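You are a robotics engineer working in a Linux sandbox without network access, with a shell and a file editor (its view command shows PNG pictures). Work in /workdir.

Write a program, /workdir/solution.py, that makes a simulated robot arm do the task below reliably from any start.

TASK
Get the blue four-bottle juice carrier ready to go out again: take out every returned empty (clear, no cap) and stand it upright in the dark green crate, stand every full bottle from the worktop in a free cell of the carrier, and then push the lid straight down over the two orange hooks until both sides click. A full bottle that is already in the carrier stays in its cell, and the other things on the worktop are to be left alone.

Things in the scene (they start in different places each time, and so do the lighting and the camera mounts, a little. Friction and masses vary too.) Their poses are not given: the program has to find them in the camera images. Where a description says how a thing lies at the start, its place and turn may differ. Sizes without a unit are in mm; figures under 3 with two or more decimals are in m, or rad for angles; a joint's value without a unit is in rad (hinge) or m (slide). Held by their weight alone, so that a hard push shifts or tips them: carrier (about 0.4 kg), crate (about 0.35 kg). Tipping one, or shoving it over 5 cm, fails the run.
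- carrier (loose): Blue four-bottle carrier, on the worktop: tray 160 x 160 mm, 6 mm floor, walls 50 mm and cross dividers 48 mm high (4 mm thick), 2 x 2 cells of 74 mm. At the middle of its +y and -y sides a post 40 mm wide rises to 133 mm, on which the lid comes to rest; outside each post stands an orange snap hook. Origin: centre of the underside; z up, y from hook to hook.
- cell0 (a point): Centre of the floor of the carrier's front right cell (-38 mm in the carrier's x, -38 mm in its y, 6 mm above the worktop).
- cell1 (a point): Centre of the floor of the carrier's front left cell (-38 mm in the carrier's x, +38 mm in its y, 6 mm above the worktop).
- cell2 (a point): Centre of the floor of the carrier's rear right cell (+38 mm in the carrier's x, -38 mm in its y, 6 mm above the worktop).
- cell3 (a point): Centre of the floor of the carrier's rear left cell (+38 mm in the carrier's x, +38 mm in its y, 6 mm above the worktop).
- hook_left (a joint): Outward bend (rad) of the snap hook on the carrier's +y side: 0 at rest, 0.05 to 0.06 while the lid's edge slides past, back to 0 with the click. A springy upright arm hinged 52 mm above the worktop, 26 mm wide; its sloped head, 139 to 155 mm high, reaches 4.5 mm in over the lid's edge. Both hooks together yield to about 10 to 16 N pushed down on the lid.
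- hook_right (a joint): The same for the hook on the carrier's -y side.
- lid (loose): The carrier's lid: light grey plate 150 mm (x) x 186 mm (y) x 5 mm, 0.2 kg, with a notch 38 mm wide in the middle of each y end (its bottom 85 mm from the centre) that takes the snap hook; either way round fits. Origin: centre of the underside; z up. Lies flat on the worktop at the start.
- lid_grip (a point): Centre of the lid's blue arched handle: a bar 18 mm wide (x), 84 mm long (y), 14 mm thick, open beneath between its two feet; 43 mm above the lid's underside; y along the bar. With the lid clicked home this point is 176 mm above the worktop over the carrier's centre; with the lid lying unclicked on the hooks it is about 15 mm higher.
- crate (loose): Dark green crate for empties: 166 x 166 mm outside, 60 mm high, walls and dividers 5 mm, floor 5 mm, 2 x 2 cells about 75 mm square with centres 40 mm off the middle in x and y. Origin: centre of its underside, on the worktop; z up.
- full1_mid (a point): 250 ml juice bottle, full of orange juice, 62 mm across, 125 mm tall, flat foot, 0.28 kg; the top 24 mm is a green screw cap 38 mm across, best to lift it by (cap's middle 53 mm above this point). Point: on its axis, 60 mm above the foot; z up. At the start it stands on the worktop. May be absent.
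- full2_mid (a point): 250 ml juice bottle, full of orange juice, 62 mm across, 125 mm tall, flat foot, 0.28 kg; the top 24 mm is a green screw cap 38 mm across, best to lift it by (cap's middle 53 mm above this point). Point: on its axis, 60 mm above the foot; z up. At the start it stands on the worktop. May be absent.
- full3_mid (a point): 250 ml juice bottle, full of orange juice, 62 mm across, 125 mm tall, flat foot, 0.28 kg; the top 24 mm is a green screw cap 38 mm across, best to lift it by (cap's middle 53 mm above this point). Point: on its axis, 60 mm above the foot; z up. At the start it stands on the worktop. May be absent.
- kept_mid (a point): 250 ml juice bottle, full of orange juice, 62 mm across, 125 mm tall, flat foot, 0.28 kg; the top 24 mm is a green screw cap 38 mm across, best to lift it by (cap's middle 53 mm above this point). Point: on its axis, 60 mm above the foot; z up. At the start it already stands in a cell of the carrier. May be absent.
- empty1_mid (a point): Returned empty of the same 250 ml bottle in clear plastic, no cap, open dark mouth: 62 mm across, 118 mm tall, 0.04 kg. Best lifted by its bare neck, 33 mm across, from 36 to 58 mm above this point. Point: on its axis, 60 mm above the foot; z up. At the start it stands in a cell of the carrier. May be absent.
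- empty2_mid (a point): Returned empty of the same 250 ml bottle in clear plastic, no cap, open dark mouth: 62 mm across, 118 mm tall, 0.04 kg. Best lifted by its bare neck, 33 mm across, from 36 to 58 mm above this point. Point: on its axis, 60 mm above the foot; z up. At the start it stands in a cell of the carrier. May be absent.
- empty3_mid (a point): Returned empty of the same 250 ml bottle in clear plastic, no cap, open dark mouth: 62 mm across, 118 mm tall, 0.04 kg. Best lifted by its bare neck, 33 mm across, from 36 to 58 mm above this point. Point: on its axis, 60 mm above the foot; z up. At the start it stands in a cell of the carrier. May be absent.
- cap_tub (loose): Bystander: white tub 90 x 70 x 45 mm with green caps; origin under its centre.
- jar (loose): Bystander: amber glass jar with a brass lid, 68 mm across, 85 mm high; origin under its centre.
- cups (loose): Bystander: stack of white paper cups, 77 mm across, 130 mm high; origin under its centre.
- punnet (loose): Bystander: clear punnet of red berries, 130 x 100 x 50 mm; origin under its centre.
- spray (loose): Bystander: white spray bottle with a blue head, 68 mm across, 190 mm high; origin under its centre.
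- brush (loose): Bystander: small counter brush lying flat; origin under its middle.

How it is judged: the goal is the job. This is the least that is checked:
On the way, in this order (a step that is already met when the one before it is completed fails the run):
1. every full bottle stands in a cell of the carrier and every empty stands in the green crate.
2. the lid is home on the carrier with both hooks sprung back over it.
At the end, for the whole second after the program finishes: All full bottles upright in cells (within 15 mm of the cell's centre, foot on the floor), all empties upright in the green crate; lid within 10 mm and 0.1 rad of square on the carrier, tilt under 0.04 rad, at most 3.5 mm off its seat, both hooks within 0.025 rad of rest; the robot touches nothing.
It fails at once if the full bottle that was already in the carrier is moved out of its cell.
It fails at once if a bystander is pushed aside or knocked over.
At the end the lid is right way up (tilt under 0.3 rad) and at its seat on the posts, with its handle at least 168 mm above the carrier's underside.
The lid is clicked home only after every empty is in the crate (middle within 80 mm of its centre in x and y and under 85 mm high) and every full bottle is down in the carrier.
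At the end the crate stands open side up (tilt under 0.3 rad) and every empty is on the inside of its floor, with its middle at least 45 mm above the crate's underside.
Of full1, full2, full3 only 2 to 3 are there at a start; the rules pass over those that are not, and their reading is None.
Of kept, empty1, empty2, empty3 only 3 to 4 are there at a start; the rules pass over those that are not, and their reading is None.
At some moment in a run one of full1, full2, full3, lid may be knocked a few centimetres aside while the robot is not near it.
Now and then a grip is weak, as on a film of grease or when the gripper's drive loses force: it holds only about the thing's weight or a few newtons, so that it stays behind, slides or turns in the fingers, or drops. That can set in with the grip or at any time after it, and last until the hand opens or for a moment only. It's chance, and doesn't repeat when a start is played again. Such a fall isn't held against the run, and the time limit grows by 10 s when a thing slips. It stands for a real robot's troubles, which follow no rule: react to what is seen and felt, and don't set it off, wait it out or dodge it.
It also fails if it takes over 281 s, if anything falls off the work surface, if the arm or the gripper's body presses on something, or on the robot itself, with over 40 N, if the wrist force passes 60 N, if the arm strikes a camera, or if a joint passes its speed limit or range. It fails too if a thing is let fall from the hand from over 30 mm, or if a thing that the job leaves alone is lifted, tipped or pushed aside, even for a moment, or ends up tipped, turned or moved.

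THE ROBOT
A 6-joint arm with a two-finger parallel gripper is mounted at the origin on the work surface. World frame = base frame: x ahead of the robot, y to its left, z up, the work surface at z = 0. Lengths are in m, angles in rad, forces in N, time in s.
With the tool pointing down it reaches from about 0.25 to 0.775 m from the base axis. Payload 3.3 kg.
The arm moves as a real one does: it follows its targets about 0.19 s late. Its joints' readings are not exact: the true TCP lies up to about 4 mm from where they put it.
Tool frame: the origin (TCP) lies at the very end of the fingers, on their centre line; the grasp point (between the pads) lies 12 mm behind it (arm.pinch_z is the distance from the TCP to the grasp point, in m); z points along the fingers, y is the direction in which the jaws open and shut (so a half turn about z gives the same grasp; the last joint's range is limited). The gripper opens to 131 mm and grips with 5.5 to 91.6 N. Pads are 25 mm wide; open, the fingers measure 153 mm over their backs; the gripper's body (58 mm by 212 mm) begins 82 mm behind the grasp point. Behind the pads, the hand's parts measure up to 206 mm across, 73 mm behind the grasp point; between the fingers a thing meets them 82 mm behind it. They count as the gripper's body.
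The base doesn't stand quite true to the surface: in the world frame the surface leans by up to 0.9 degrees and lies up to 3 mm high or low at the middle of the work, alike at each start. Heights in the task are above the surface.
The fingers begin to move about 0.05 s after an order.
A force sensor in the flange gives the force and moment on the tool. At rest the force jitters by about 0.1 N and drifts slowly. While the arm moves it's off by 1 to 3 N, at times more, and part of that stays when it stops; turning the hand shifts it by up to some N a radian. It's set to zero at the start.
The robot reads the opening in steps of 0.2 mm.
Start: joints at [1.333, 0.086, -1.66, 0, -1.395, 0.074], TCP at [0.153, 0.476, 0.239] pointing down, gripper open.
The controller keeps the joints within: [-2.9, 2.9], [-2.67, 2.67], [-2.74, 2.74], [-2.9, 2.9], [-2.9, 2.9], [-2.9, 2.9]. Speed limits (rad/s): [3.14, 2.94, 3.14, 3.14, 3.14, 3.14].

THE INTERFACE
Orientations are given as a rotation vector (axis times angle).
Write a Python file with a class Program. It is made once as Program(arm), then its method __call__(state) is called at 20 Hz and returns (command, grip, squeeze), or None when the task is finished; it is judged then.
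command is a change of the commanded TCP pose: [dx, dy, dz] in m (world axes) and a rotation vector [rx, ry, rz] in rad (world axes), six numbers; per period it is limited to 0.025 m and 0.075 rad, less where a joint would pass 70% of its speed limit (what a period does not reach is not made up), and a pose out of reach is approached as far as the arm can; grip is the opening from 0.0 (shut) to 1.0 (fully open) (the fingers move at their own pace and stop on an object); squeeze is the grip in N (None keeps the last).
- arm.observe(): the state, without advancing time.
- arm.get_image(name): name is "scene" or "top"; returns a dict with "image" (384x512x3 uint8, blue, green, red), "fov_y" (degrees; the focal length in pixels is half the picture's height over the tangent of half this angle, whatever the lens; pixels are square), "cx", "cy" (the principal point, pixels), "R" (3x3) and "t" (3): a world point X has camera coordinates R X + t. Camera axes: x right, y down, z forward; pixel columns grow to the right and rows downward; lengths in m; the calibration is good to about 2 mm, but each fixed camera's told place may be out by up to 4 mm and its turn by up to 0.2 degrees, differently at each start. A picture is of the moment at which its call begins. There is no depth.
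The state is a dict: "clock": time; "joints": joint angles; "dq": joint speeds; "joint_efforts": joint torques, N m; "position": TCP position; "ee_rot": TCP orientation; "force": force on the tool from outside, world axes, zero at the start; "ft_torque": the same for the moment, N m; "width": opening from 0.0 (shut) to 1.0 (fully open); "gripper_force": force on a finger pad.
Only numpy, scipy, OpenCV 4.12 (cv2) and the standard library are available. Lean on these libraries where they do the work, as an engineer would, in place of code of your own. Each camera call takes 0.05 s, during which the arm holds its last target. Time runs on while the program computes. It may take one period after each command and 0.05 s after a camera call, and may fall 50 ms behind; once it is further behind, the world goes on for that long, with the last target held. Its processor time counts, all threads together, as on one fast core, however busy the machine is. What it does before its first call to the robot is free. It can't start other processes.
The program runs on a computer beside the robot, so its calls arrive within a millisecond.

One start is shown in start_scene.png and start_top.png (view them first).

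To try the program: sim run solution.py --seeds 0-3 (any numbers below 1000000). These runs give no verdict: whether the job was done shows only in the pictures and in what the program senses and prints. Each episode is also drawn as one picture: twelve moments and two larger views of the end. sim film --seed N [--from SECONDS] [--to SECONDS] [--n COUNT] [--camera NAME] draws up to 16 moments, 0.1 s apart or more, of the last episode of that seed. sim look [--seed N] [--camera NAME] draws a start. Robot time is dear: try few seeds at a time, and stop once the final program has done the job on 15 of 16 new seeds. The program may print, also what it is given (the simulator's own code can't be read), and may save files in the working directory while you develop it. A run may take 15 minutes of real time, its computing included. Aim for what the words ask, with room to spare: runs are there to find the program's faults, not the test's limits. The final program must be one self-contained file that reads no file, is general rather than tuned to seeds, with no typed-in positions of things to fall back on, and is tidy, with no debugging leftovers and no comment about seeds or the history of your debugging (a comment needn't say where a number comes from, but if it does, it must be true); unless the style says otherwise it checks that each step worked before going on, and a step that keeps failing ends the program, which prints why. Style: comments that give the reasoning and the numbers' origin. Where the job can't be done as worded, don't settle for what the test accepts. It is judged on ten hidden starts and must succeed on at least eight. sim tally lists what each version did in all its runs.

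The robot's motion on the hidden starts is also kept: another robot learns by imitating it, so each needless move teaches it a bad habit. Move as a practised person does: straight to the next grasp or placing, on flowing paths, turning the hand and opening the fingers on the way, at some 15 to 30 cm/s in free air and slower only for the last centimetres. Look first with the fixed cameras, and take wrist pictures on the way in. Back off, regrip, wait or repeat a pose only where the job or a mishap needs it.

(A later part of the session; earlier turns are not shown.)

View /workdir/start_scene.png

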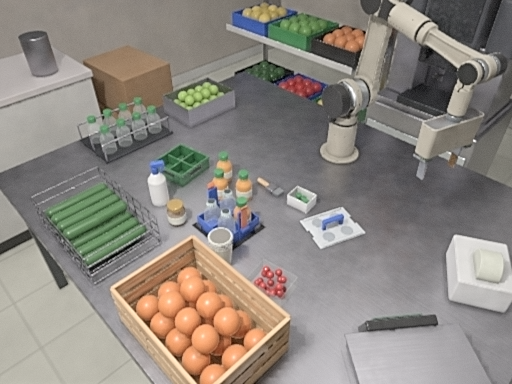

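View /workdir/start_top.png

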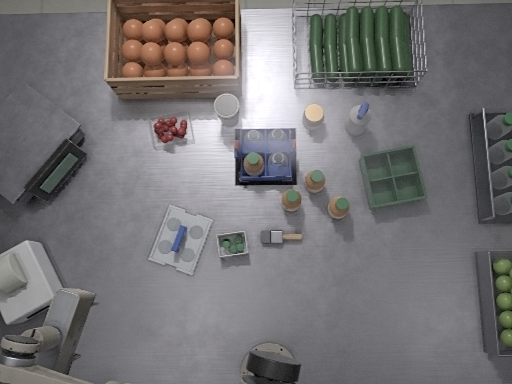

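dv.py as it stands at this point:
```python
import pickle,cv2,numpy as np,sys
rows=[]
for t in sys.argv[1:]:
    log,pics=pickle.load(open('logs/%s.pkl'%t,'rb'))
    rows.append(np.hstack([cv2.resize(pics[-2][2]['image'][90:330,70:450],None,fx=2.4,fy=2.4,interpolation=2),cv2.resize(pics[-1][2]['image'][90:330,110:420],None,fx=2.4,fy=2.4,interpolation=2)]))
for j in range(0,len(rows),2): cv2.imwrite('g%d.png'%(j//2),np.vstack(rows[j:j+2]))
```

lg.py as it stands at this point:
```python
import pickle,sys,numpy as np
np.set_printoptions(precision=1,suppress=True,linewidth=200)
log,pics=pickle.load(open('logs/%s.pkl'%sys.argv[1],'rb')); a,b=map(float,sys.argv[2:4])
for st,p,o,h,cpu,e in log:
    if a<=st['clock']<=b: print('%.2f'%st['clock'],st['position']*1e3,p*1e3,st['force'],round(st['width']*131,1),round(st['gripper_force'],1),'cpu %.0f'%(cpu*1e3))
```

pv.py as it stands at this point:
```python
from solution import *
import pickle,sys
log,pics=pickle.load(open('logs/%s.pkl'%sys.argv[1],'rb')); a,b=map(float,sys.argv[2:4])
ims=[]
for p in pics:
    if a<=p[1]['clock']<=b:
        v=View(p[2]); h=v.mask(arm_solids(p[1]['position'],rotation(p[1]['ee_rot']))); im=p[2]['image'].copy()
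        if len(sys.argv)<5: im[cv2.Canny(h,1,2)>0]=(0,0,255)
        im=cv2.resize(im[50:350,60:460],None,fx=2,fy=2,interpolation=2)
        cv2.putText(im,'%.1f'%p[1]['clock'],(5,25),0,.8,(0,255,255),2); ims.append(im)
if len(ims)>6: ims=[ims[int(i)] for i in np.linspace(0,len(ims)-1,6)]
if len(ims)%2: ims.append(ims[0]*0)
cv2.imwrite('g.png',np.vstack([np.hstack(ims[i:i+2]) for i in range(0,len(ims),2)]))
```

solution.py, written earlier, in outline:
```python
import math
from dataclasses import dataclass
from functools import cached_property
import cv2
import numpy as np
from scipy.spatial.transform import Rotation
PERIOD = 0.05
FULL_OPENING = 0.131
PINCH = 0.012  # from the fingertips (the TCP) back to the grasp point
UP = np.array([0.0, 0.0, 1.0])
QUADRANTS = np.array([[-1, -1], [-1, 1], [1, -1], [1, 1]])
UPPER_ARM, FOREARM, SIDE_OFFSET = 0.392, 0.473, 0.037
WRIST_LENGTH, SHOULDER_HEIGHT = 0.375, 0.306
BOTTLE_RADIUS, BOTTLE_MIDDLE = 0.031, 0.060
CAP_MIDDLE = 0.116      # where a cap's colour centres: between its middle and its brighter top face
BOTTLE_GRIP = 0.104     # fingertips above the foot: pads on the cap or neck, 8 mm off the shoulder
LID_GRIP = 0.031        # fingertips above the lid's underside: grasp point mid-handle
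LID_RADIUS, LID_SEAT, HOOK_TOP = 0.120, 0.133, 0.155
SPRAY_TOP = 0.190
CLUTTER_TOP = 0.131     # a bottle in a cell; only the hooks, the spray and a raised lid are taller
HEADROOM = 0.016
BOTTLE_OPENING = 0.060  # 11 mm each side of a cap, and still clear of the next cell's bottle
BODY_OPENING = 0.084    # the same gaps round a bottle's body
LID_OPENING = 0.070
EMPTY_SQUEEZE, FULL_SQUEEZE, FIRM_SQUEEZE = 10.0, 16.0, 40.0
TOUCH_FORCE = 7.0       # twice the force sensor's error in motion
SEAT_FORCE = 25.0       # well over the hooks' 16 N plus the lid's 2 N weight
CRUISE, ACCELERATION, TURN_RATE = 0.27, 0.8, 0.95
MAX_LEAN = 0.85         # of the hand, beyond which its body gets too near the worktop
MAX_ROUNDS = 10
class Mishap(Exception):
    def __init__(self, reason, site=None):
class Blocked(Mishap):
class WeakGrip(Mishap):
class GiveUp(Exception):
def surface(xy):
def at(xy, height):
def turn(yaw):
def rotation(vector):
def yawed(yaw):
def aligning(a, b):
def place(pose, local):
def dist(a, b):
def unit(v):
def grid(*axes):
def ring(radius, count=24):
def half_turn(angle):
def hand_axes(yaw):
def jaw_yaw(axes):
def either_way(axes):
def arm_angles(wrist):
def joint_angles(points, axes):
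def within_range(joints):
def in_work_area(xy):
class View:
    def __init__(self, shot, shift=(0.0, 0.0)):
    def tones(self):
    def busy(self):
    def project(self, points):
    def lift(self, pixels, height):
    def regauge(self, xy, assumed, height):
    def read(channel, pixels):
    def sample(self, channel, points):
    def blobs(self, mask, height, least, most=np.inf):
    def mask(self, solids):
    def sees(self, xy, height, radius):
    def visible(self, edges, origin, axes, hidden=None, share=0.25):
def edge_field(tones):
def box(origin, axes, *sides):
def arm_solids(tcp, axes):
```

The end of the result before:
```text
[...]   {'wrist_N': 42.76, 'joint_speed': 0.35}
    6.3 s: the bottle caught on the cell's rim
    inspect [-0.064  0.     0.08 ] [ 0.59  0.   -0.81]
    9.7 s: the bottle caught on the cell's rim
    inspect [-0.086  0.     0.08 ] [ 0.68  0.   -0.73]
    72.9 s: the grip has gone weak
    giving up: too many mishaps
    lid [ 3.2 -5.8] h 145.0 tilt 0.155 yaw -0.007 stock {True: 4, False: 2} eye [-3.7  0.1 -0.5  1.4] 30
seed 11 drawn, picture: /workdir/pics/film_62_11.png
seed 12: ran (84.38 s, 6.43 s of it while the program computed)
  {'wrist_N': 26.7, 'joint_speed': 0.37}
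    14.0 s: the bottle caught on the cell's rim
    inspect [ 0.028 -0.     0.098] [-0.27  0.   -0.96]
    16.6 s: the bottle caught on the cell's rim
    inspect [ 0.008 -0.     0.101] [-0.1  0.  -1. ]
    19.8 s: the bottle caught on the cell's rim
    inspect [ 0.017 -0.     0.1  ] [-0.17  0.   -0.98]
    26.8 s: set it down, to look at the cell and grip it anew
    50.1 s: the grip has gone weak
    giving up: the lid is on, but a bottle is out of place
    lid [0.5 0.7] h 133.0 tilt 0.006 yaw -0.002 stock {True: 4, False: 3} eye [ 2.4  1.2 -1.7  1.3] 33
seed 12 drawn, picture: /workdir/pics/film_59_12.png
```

```bash
cd /workdir && python dv.py r11 r12; python - <<'E'
import pickle,numpy as np
np.set_printoptions(precision=1,suppress=True,linewidth=200)
log,pics=pickle.load(open('logs/r11.pkl','rb'))
last=None
for st,p,o,h,cpu,e in log:
    if (h,o)!=last: print('%.2f'%st['clock'],st['position']*1e3,st['force'],h,o,e*1e3)
    last=h,o
E
```

View /workdir/g0.png

```text
0.00 [153.3 475.7 238.1] [0. 0. 0.] None 0.06 [-3.3  1.5  0.2  0.3]
3.52 [414.6 -94.4 105.9] [-0.3 -1.1  0.6] None 0.0 [-4.8  1.8  0.   0.4]
3.77 [414.9 -94.7 104.6] [-0.5 -0.9  3.4] 0.038 0.0 [-4.8  1.8  0.   0.4]
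13.27 [545.2  99.4 125.5] [-1.3 -3.  -4.5] None 0.06 [-4.8  1.8  0.   0.4]
15.62 [603.2   2.7 112.1] [0.6 0.2 0.5] None 0.0 [-4.8  1.8  0.   0.4]
15.92 [603.5   2.8 110.8] [ 0.1 -0.7  3.5] 0.033 0.0 [-5.5  1.4 -0.7  0.4]
19.22 [631.7 232.7 112.1] [ 0.9 -0.2 -0.3] None 0.06 [-5.5  1.4 -0.7  0.4]
21.32 [617.3  78.2 112.5] [ 0.3 -1.2  0.2] None 0.0 [-5.6  1.1 -1.1  0.4]
21.62 [617.7  78.1 111.3] [-0.8 -0.4  3.3] 0.033 0.0 [-5.5  1.  -1.1  0.5]
24.82 [552.4 244.8 112.1] [-0.6 -1.  -0.7] None 0.06 [-5.5  1.  -1.1  0.5]
27.82 [ 538.5 -205.7  105.6] [-0.3 -0.7  0.8] None 0.0 [-4.5  1.  -0.5  0.6]
28.07 [ 538.8 -206.3  104. ] [-0.8  0.2  4.1] 0.038 0.0 [-4.5  1.  -0.5  0.6]
31.42 [603.7   4.5 112. ] [ 0.2  0.3 -1.9] None 0.06 [-4.5  1.  -0.5  0.6]
33.27 [645.9 -76.8 106.2] [-0.1 -0.6 -0.1] None 0.0 [-5.   1.  -0.8  0.4]
33.52 [646.3 -77.1 104.6] [-0.1 -0.2  2.5] 0.038 0.0 [-5.   1.  -0.8  0.4]
36.47 [615.3  80.8 112.4] [-0.  -0.5 -2.1] None 0.06 [-5.   1.  -0.8  0.4]
36.62 [615.8  80.9 112.2] [-0.2 -0.6  0.3] None 0.07 [-5.   1.  -0.9  0.4]
41.17 [ 425.3 -398.1   31.1] [-1.4  2.9  0.3] None 0.0 [-4.6  0.8 -0.4  0.8]
41.57 [ 425.4 -398.3   29.8] [-1.7  3.1  4.2] 0.018 0.0 [-4.5  0.6 -0.2  1.2]
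45.72 [570.6  49.6 174.8] [-5.4  5.9 26.6] None 0.07 [-4.3  0.4 -0.2  1.4]
48.82 [573.3  50.6 178.4] [-0.3  4.6  0.5] None 0.0 [-4.3  0.4 -0.3  1.4]
49.22 [573.8  50.2 176.7] [0.2 4.9 1.9] 0.018 0.0 [-4.3  0.4 -0.3  1.4]
51.02 [573.5  47.8 175.6] [-2.4 10.6 42.1] None 0.07 [-4.3  0.4 -0.3  1.4]
54.21 [576.4  47.7 177.9] [1.  4.3 0.2] None 0.0 [-4.2  0.3 -0.3  1.4]
54.61 [576.9  47.3 176.3] [1.2 4.9 1.7] 0.018 0.0 [-4.2  0.3 -0.3  1.4]
56.71 [573.8  46.3 175.3] [ 1.1  6.2 41.5] None 0.07 [-4.2  0.3 -0.3  1.4]
59.97 [575.5  46.7 177.4] [1.  4.2 0.3] None 0.0 [-4.1  0.3 -0.3  1.4]
60.37 [575.9  46.3 175.8] [0.9 5.3 1.8] 0.018 0.0 [-4.1  0.3 -0.3  1.4]
62.52 [573.7  45.8 174.8] [ 0.7  5.9 42.4] None 0.07 [-4.1  0.3 -0.3  1.4]
65.81 [575.7  46.4 177.2] [0.4 3.9 0.3] None 0.0 [-4.   0.3 -0.4  1.4]
66.21 [576.2  45.9 175.4] [0.5 5.1 2.1] 0.018 0.0 [-4.   0.3 -0.4  1.4]
68.46 [571.5  45.7 172.6] [-0.3  3.2 32.1] None 0.07 [-4.   0.3 -0.4  1.4]
71.77 [574.4  47.  177.6] [0.9 4.1 0.8] None 0.0 [-4.   0.2 -0.4  1.4]
72.17 [574.8  46.5 175.9] [1.  4.5 2.2] 0.018 0.0 [-4.   0.2 -0.4  1.4]
72.92 [567.   46.4 174.8] [ 2.7  3.4 -1.9] None 0.032 [-4.   0.2 -0.4  1.4]
73.42 [566.6  48.  175.6] [1.1 3.9 0.3] None 0.0 [-4.   0.2 -0.4  1.4]
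73.62 [566.8  48.3 175.6] [1.6 3.6 0.1] 0.018 0.0 [-4.   0.2 -0.4  1.4]
74.67 [567.5  50.1 174.5] [-3.1  2.2 26.6] None 0.07 [-4.   0.2 -0.4  1.4]
77.91 [569.8  50.1 178.3] [1.8 5.  0.3] None 0.0 [-3.9  0.2 -0.4  1.4]
78.31 [570.3  49.6 176.6] [0.9 5.1 1.9] 0.018 0.0 [-3.9  0.2 -0.4  1.4]
80.46 [567.1  48.3 175.7] [ 1.2  9.5 42.7] None 0.07 [-3.9  0.2 -0.4  1.4]
83.75 [569.2  48.5 178. ] [ 0.5  5.2 -0.4] None 0.0 [-3.8  0.2 -0.5  1.4]
84.15 [569.7  48.1 176.4] [1.3 4.5 2.1] 0.018 0.0 [-3.8  0.2 -0.5  1.4]
86.25 [567.3  47.3 175.4] [ 1.9  6.3 43.1] None 0.07 [-3.8  0.2 -0.5  1.4]
89.53 [569.1  47.8 177.8] [0.6 4.6 1. ] None 0.0 [-3.8  0.1 -0.5  1.4]
89.93 [569.5  47.3 176.1] [1.  5.  1.7] 0.018 0.0 [-3.8  0.1 -0.5  1.4]
92.08 [567.2  46.9 175.1] [ 1.3  4.  41.9] None 0.07 [-3.8  0.1 -0.5  1.4]
95.35 [569.   47.8 178.2] [0.7 5.5 0.7] None 0.0 [-3.7  0.1 -0.5  1.4]
95.75 [569.5  47.4 176.5] [0.8 4.7 1.9] 0.018 0.0 [-3.7  0.1 -0.5  1.4]
97.90 [567.2  46.9 175.5] [ 0.6  4.1 42.3] None 0.07 [-3.7  0.1 -0.5  1.4]
```

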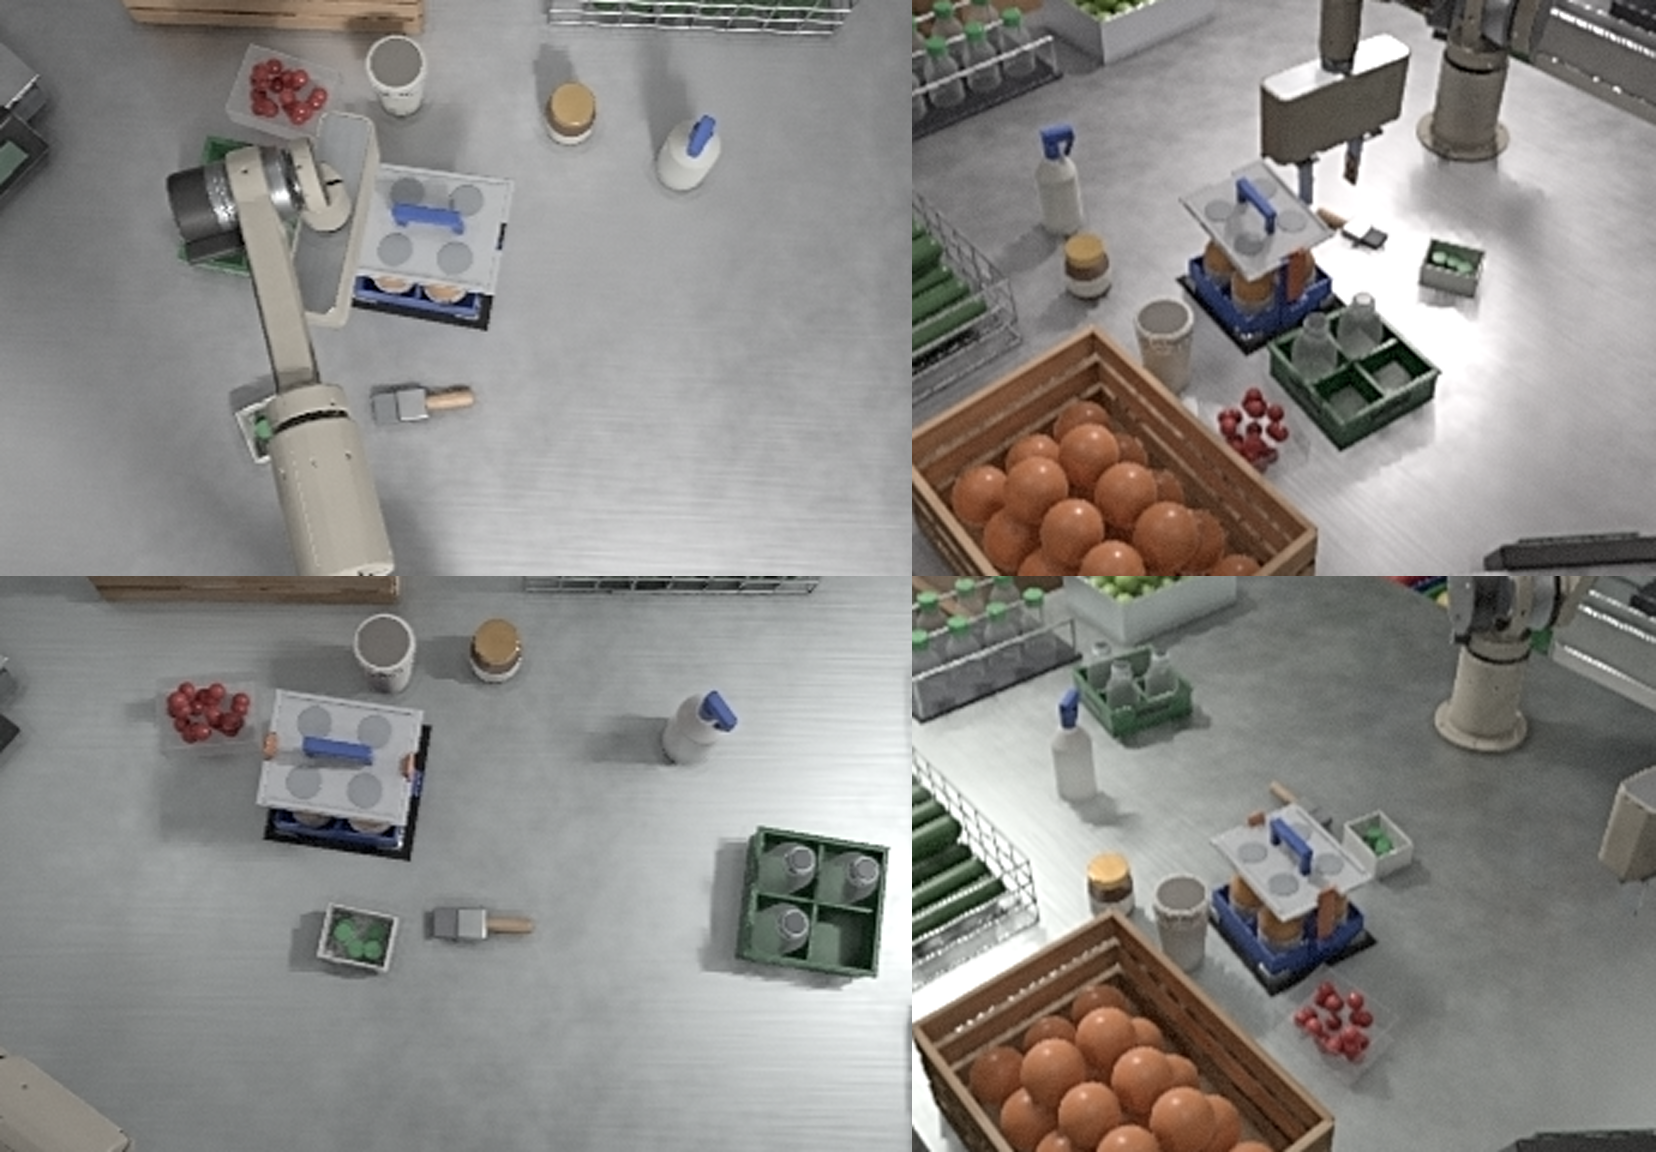

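```bash
cd /workdir && cat > t24.py <<'E'
from solution import *
import pickle,sys
np.set_printoptions(precision=1,suppress=True,linewidth=200)
def V(p,shift=(0,0)):
    v=View(p[2],shift); v.hidden=v.mask(arm_solids(p[1]['position'],rotation(p[1]['ee_rot']))); return v
log,pics=pickle.load(open('logs/%s.pkl'%sys.argv[1],'rb')); w=World(V(pics[0]),V(pics[1])); P=w.carrier.pose.copy(); print(P*1e3)
for p in pics:
    if p[1]['clock']>float(sys.argv[2]): break
    v=V(p,w.scene_shift if p[0]=='scene' else (0,0)); E=near_mat_edges(v,P) if p[0]=='scene' else CARRIER_EDGES
    e=v.visible(E,at(P,0),yawed(P[2]),share=.55); s=''
    w.track_carrier(v) if p[0]=='scene' else w.track_trays(v)
    if e: q,sc=fit(v,e,P,.012,.06); s='%s %.2f'%((q-P)*1e3,sc)
    tcp=p[1]['position']; ax=rotation(p[1]['ee_rot'])
    if p[0]=='top' and p[1]['width']<.15 and p[1]['width']>.1:
        e=v.visible(LID_EDGES[:2],tcp-LID_GRIP*UP,yawed(jaw_yaw(ax)))
        if e: q,sc=fit(v,e,[*tcp[:2],jaw_yaw(ax)],.01,height=tcp[2]-LID_GRIP); s+=' lid %s %.2f n=%d'%((q[:2]-tcp[:2])*1e3,sc,sum(len(x[0]) for x in e))
    print('%5s %.1f'%(p[0],p[1]['clock']),'tracked',(w.carrier.pose-P)*1e3,s)
E
python t24.py r11 48; python lg.py r11 44.5 45.9
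cat > t25.py <<'E'
from solution import *
import pickle,sys,glob
np.set_printoptions(precision=2,suppress=True,linewidth=200)
def V(p,shift=(0,0)):
    v=View(p[2],shift); v.hidden=v.mask(arm_solids(p[1]['position'],rotation(p[1]['ee_rot']))); return v
for t in sys.argv[1:]:
    log,pics=pickle.load(open('logs/%s.pkl'%t,'rb')); a,b=V(pics[0]),V(pics[-2]); w=World(a,V(pics[1]))
    f=lambda v,T:np.array([fit(v,MOUTH_EDGES,[*c,0],.01,height=T.floor)[1] if v.sees(c,.124,.025) else np.nan for c in T.cells])
    print(t,f(a,w.carrier),f(a,w.crate),f(b,w.crate))
E
python t25.py s0 s1 s3 s4 s6 s7 s8 r9 r10 r11 r12; python pv.py r11 6 11 n
```

View /workdir/g.png

```text
[ 571.8   65.1 -233.1]
  top 0.0 tracked [0. 0. 0.] [-0.3  0.   0. ] 0.37
scene 0.1 tracked [ -4.1 -18.3  19.3] [ 0.3  1.3 -2.2] 0.37
  top 0.5 tracked [0.  0.  1.5] [ 0.   0.  -4.4] 0.40
  top 0.8 tracked [0.  0.  1.5] [-0.3  0.   0. ] 0.40
  top 1.1 tracked [0.  0.  1.5] [-0.3  0.   0. ] 0.40
  top 1.4 tracked [0.  0.  1.5] [ 0.   0.  -4.4] 0.40
  top 1.7 tracked [0.  0.  1.5] [-0.3  0.   0. ] 0.40
  top 2.0 tracked [0.  0.  1.5] [-0.3  0.   0. ] 0.40
  top 2.2 tracked [0.  0.  1.5] [ 0.   0.  -4.4] 0.38
scene 2.5 tracked [ -3.6 -17.7  25.2] [  0.8   1.9 -15.6] 0.38
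scene 2.8 tracked [ -3.6 -17.7  25.2] [  0.    1.6 -11.1] 0.38
  top 3.6 tracked [ 0.  -0.3  0. ] [-0.3  0.   0. ] 0.38
scene 5.4 tracked [ -3.6 -18.   23.7] [ 0.8  1.1 -8.9] 0.37
scene 6.7 tracked [ -4.4 -17.7  53.3] [ -4.5 -17.3  57.8] 0.48
scene 6.9 tracked [ -4.4 -17.7  53.3] [ -4.5 -17.3  64.4] 0.47
scene 7.1 tracked [ -4.4 -17.7  53.3] [ -3.2 -14.9  82.2] 0.46
scene 7.4 tracked [ -4.4 -17.7  53.3] [ -4.5 -17.3  64.4] 0.46
scene 10.2 tracked [ -5.7 -15.9  77. ] [ -5.6 -15.7  82.2] 0.57
scene 10.4 tracked [ -5.7 -15.9  77. ] [ -5.6 -15.7  82.2] 0.57
scene 10.6 tracked [ -5.7 -15.9  77. ] [ -5.6 -15.7  82.2] 0.57
scene 10.9 tracked [ -5.7 -15.9  77. ] [ -5.6 -15.7  82.2] 0.57
  top 13.3 tracked [ -5.7 -15.9  77. ] 
scene 14.3 tracked [ -5.7 -15.9  77. ] [ -5.6 -15.7  82.2] 0.58
  top 15.7 tracked [ -5.7 -15.9  77. ] 
  top 19.3 tracked [ -4.7 -10.9  68.1] [ -4.5 -11.2  68.9] 0.37
scene 20.3 tracked [ -6.3 -16.7  88.9] [ -5.6 -15.7  82.2] 0.51
  top 21.4 tracked [ -4.7 -10.8  71.1] 
  top 24.9 tracked [ -4.7 -10.8  71.1] [ -4.8 -10.9  68.9] 0.37
  top 26.3 tracked [ -4.7 -10.8  71.1] 
  top 26.6 tracked [ -4.7 -10.8  71.1] 
  top 26.8 tracked [ -4.7 -10.8  71.1] 
scene 27.1 tracked [ -5.2 -16.   88.9] [ -5.6 -15.7  82.2] 0.47
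  top 27.9 tracked [ -4.4 -11.1  68.1] [ -4.5 -10.7  68.9] 0.40
scene 29.7 tracked [ -5.7 -16.3  85.9] [ -5.6 -16.5  84.4] 0.48
  top 31.5 tracked [ -5.7 -16.3  85.9] 
  top 31.9 tracked [ -5.7 -16.3  85.9] 
  top 32.3 tracked [ -5.7 -16.3  85.9] 
scene 32.6 tracked [ -5.7 -16.3  85.9] [ -5.6 -16.5  84.4] 0.49
  top 33.3 tracked [ -5.7 -16.3  85.9] 
scene 34.8 tracked [ -5.7 -16.3  85.9] [ -5.6 -15.7  82.2] 0.49
  top 36.5 tracked [ -4.9 -11.6  68.1] 
  top 39.4 tracked [ -4.9 -11.6  68.1] [ -4.5 -10.9  62.2] 0.37
scene 39.8 tracked [ -5.5 -15.7  83. ] [ -5.6 -15.7  82.2] 0.48
scene 40.2 tracked [ -5.5 -15.7  83. ] [ -5.6 -15.7  82.2] 0.46
scene 40.4 tracked [ -5.5 -15.7  83. ] [ -5.6 -15.7  82.2] 0.46
  top 41.2 tracked [ -4.7 -11.3  65.2] [ -4.8 -11.5  64.4] 0.37
scene 44.3 tracked [ -5.5 -16.3  90.4] [ -5.6 -15.7  82.2] 0.50
  top 44.5 tracked [ -5.5 -16.3  90.4]  lid [-3.1 -1.1] 0.46 n=64
  top 44.7 tracked [ -5.5 -16.3  90.4]  lid [-3.1 -0.4] 0.49 n=71
  top 45.8 tracked [ -5.5 -16.3  90.4] 
  top 47.3 tracked [ -5.5 -16.3  90.4] [ -5.3 -10.9  62.2] 0.20
scene 47.3 tracked [ -5.5 -16.3  90.4] [ -6.1 -16.   75.6] 0.47
scene 47.8 tracked [ -5.5 -16.3  90.4] [ -5.6 -15.7  82.2] 0.49
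44.52 [546.3 -26.  232. ] [565.   33.9 215.2] [-0.5  3.6 -0.4] 17.7 40.0 cpu 22
44.62 [553.1  -4.4 229.6] [566.8  39.5 209.8] [-0.2  5.4  0.6] 17.7 40.0 cpu 0
44.67 [555.5   5.3 227.2] [568.3  44.  203.1] [-0.   4.3 -0.9] 17.7 40.0 cpu 0
44.72 [558.1  14.5 223.8] [568.7  46.4 198.4] [ 0.9  6.4 -1.8] 17.7 40.0 cpu 19
44.82 [562.8  29.7 214.6] [569.   47.3 196. ] [ 1.2  5.2 -3.9] 17.7 40.0 cpu 1
44.87 [564.6  34.8 210.6] [569.2  47.9 193.6] [ 0.5  4.2 -2.1] 17.7 40.0 cpu 0
44.92 [566.6  38.8 207.3] [569.4  48.5 191.2] [ 0.4  3.7 -2.7] 17.7 40.0 cpu 0
44.97 [568.4  41.8 204.5] [569.5  48.9 188.8] [ 1.   4.3 -1.4] 17.7 40.0 cpu 0
45.02 [569.6  44.  201.7] [569.6  49.1 186.7] [ 0.4  3.6 -1.3] 17.7 40.0 cpu 0
45.07 [570.   45.6 198.7] [569.7  49.3 184.8] [ 1.1  5.  -1.4] 17.7 40.0 cpu 0
45.12 [570.   46.8 195.5] [569.7  49.4 183.2] [ 0.3  4.5 -1.6] 17.7 40.0 cpu 0
45.17 [569.8  47.6 192.5] [569.7  49.4 181.7] [ 0.1  3.9 -2.1] 17.7 40.0 cpu 0
45.22 [569.7  48.2 189.8] [569.7  49.5 180.2] [ 0.2  4.1 -1.7] 17.7 40.0 cpu 0
45.27 [569.7  48.5 187.6] [569.7  49.5 178.7] [ 0.   3.9 -1.9] 17.7 40.0 cpu 0
45.32 [569.8  48.8 185.7] [569.7  49.5 177.2] [-0.1  4.4  3.5] 17.7 40.0 cpu 1
45.37 [570.   48.9 184.4] [569.7  49.5 175.7] [-0.8  4.7  6. ] 17.7 40.0 cpu 0
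45.42 [570.2  49.1 183.1] [569.7  49.5 174.2] [-0.8  4.8  6.4] 17.7 40.0 cpu 0
45.47 [570.3  49.3 181.6] [569.7  49.5 172.7] [-1.   5.6  5.9] 17.7 40.0 cpu 0
45.52 [570.3  49.4 180. ] [569.7  49.5 171.2] [-0.1  5.   6.4] 17.7 40.0 cpu 0
45.57 [570.3  49.5 178.4] [569.7  49.5 169.7] [-0.4  5.3  6. ] 17.7 40.0 cpu 0
45.62 [570.3  49.5 176.9] [569.7  49.5 168.2] [-0.3  6.4  5.6] 17.7 40.0 cpu 0
45.67 [570.3  49.6 175.4] [569.7  49.5 166.8] [-0.4  6.4  5.7] 17.7 40.0 cpu 0
45.72 [570.6  49.6 174.8] [569.7  49.5 174.8] [-5.4  5.9 26.6] 17.7 40.0 cpu 0
45.77 [570.7  49.7 174.7] [569.7  49.5 174.8] [-7.6  5.9 29.4] 17.7 40.0 cpu 0
45.82 [571.2  49.8 173.6] [569.7  49.5 174.8] [1.6 4.3 2.1] 22.9 0.0 cpu 23
s0 [0.7  0.3  0.21 0.71] [0.16 0.12 0.16 0.15] [0.22 0.7  0.23 0.69]
s1 [0.73 0.69 0.68 0.18] [0.25 0.3  0.23 0.2 ] [0.25 0.63 0.68 0.67]
s3 [0.12 0.29 0.71 0.67] [0.33 0.29 0.35 0.36] [0.31 0.73 0.42 0.72]
s4 [0.72 0.2  0.14 0.69] [0.26 0.17 0.36 0.2 ] [0.3  0.62 0.36 0.65]
s6 [0.68 0.7  0.11 0.22] [0.24 0.15 0.16 0.18] [nan nan nan nan]
s7 [0.59 0.21 0.64 0.65] [0.2  0.21 0.22 0.24] [0.2  0.67 0.66 0.6 ]
s8 [0.13 0.66 0.28 0.64] [0.17 0.11 0.15 0.15] [0.66 0.16 0.66 0.16]
r9 [0.68 0.13 0.68 0.64] [0.38 0.33 0.35 0.41] [0.63 0.36 0.68 0.64]
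r10 [0.72 0.13 0.66 0.7 ] [0.19 0.17 0.15 0.25] [0.24 0.72 0.67 0.7 ]
r11 [0.11 0.2  0.71 0.67] [0.24 0.18 0.19 0.15] [nan nan nan nan]
r12 [0.68 0.66 0.67 0.17] [0.33 0.41 0.44 0.36] [0.42 0.58 0.39 0.55]
```

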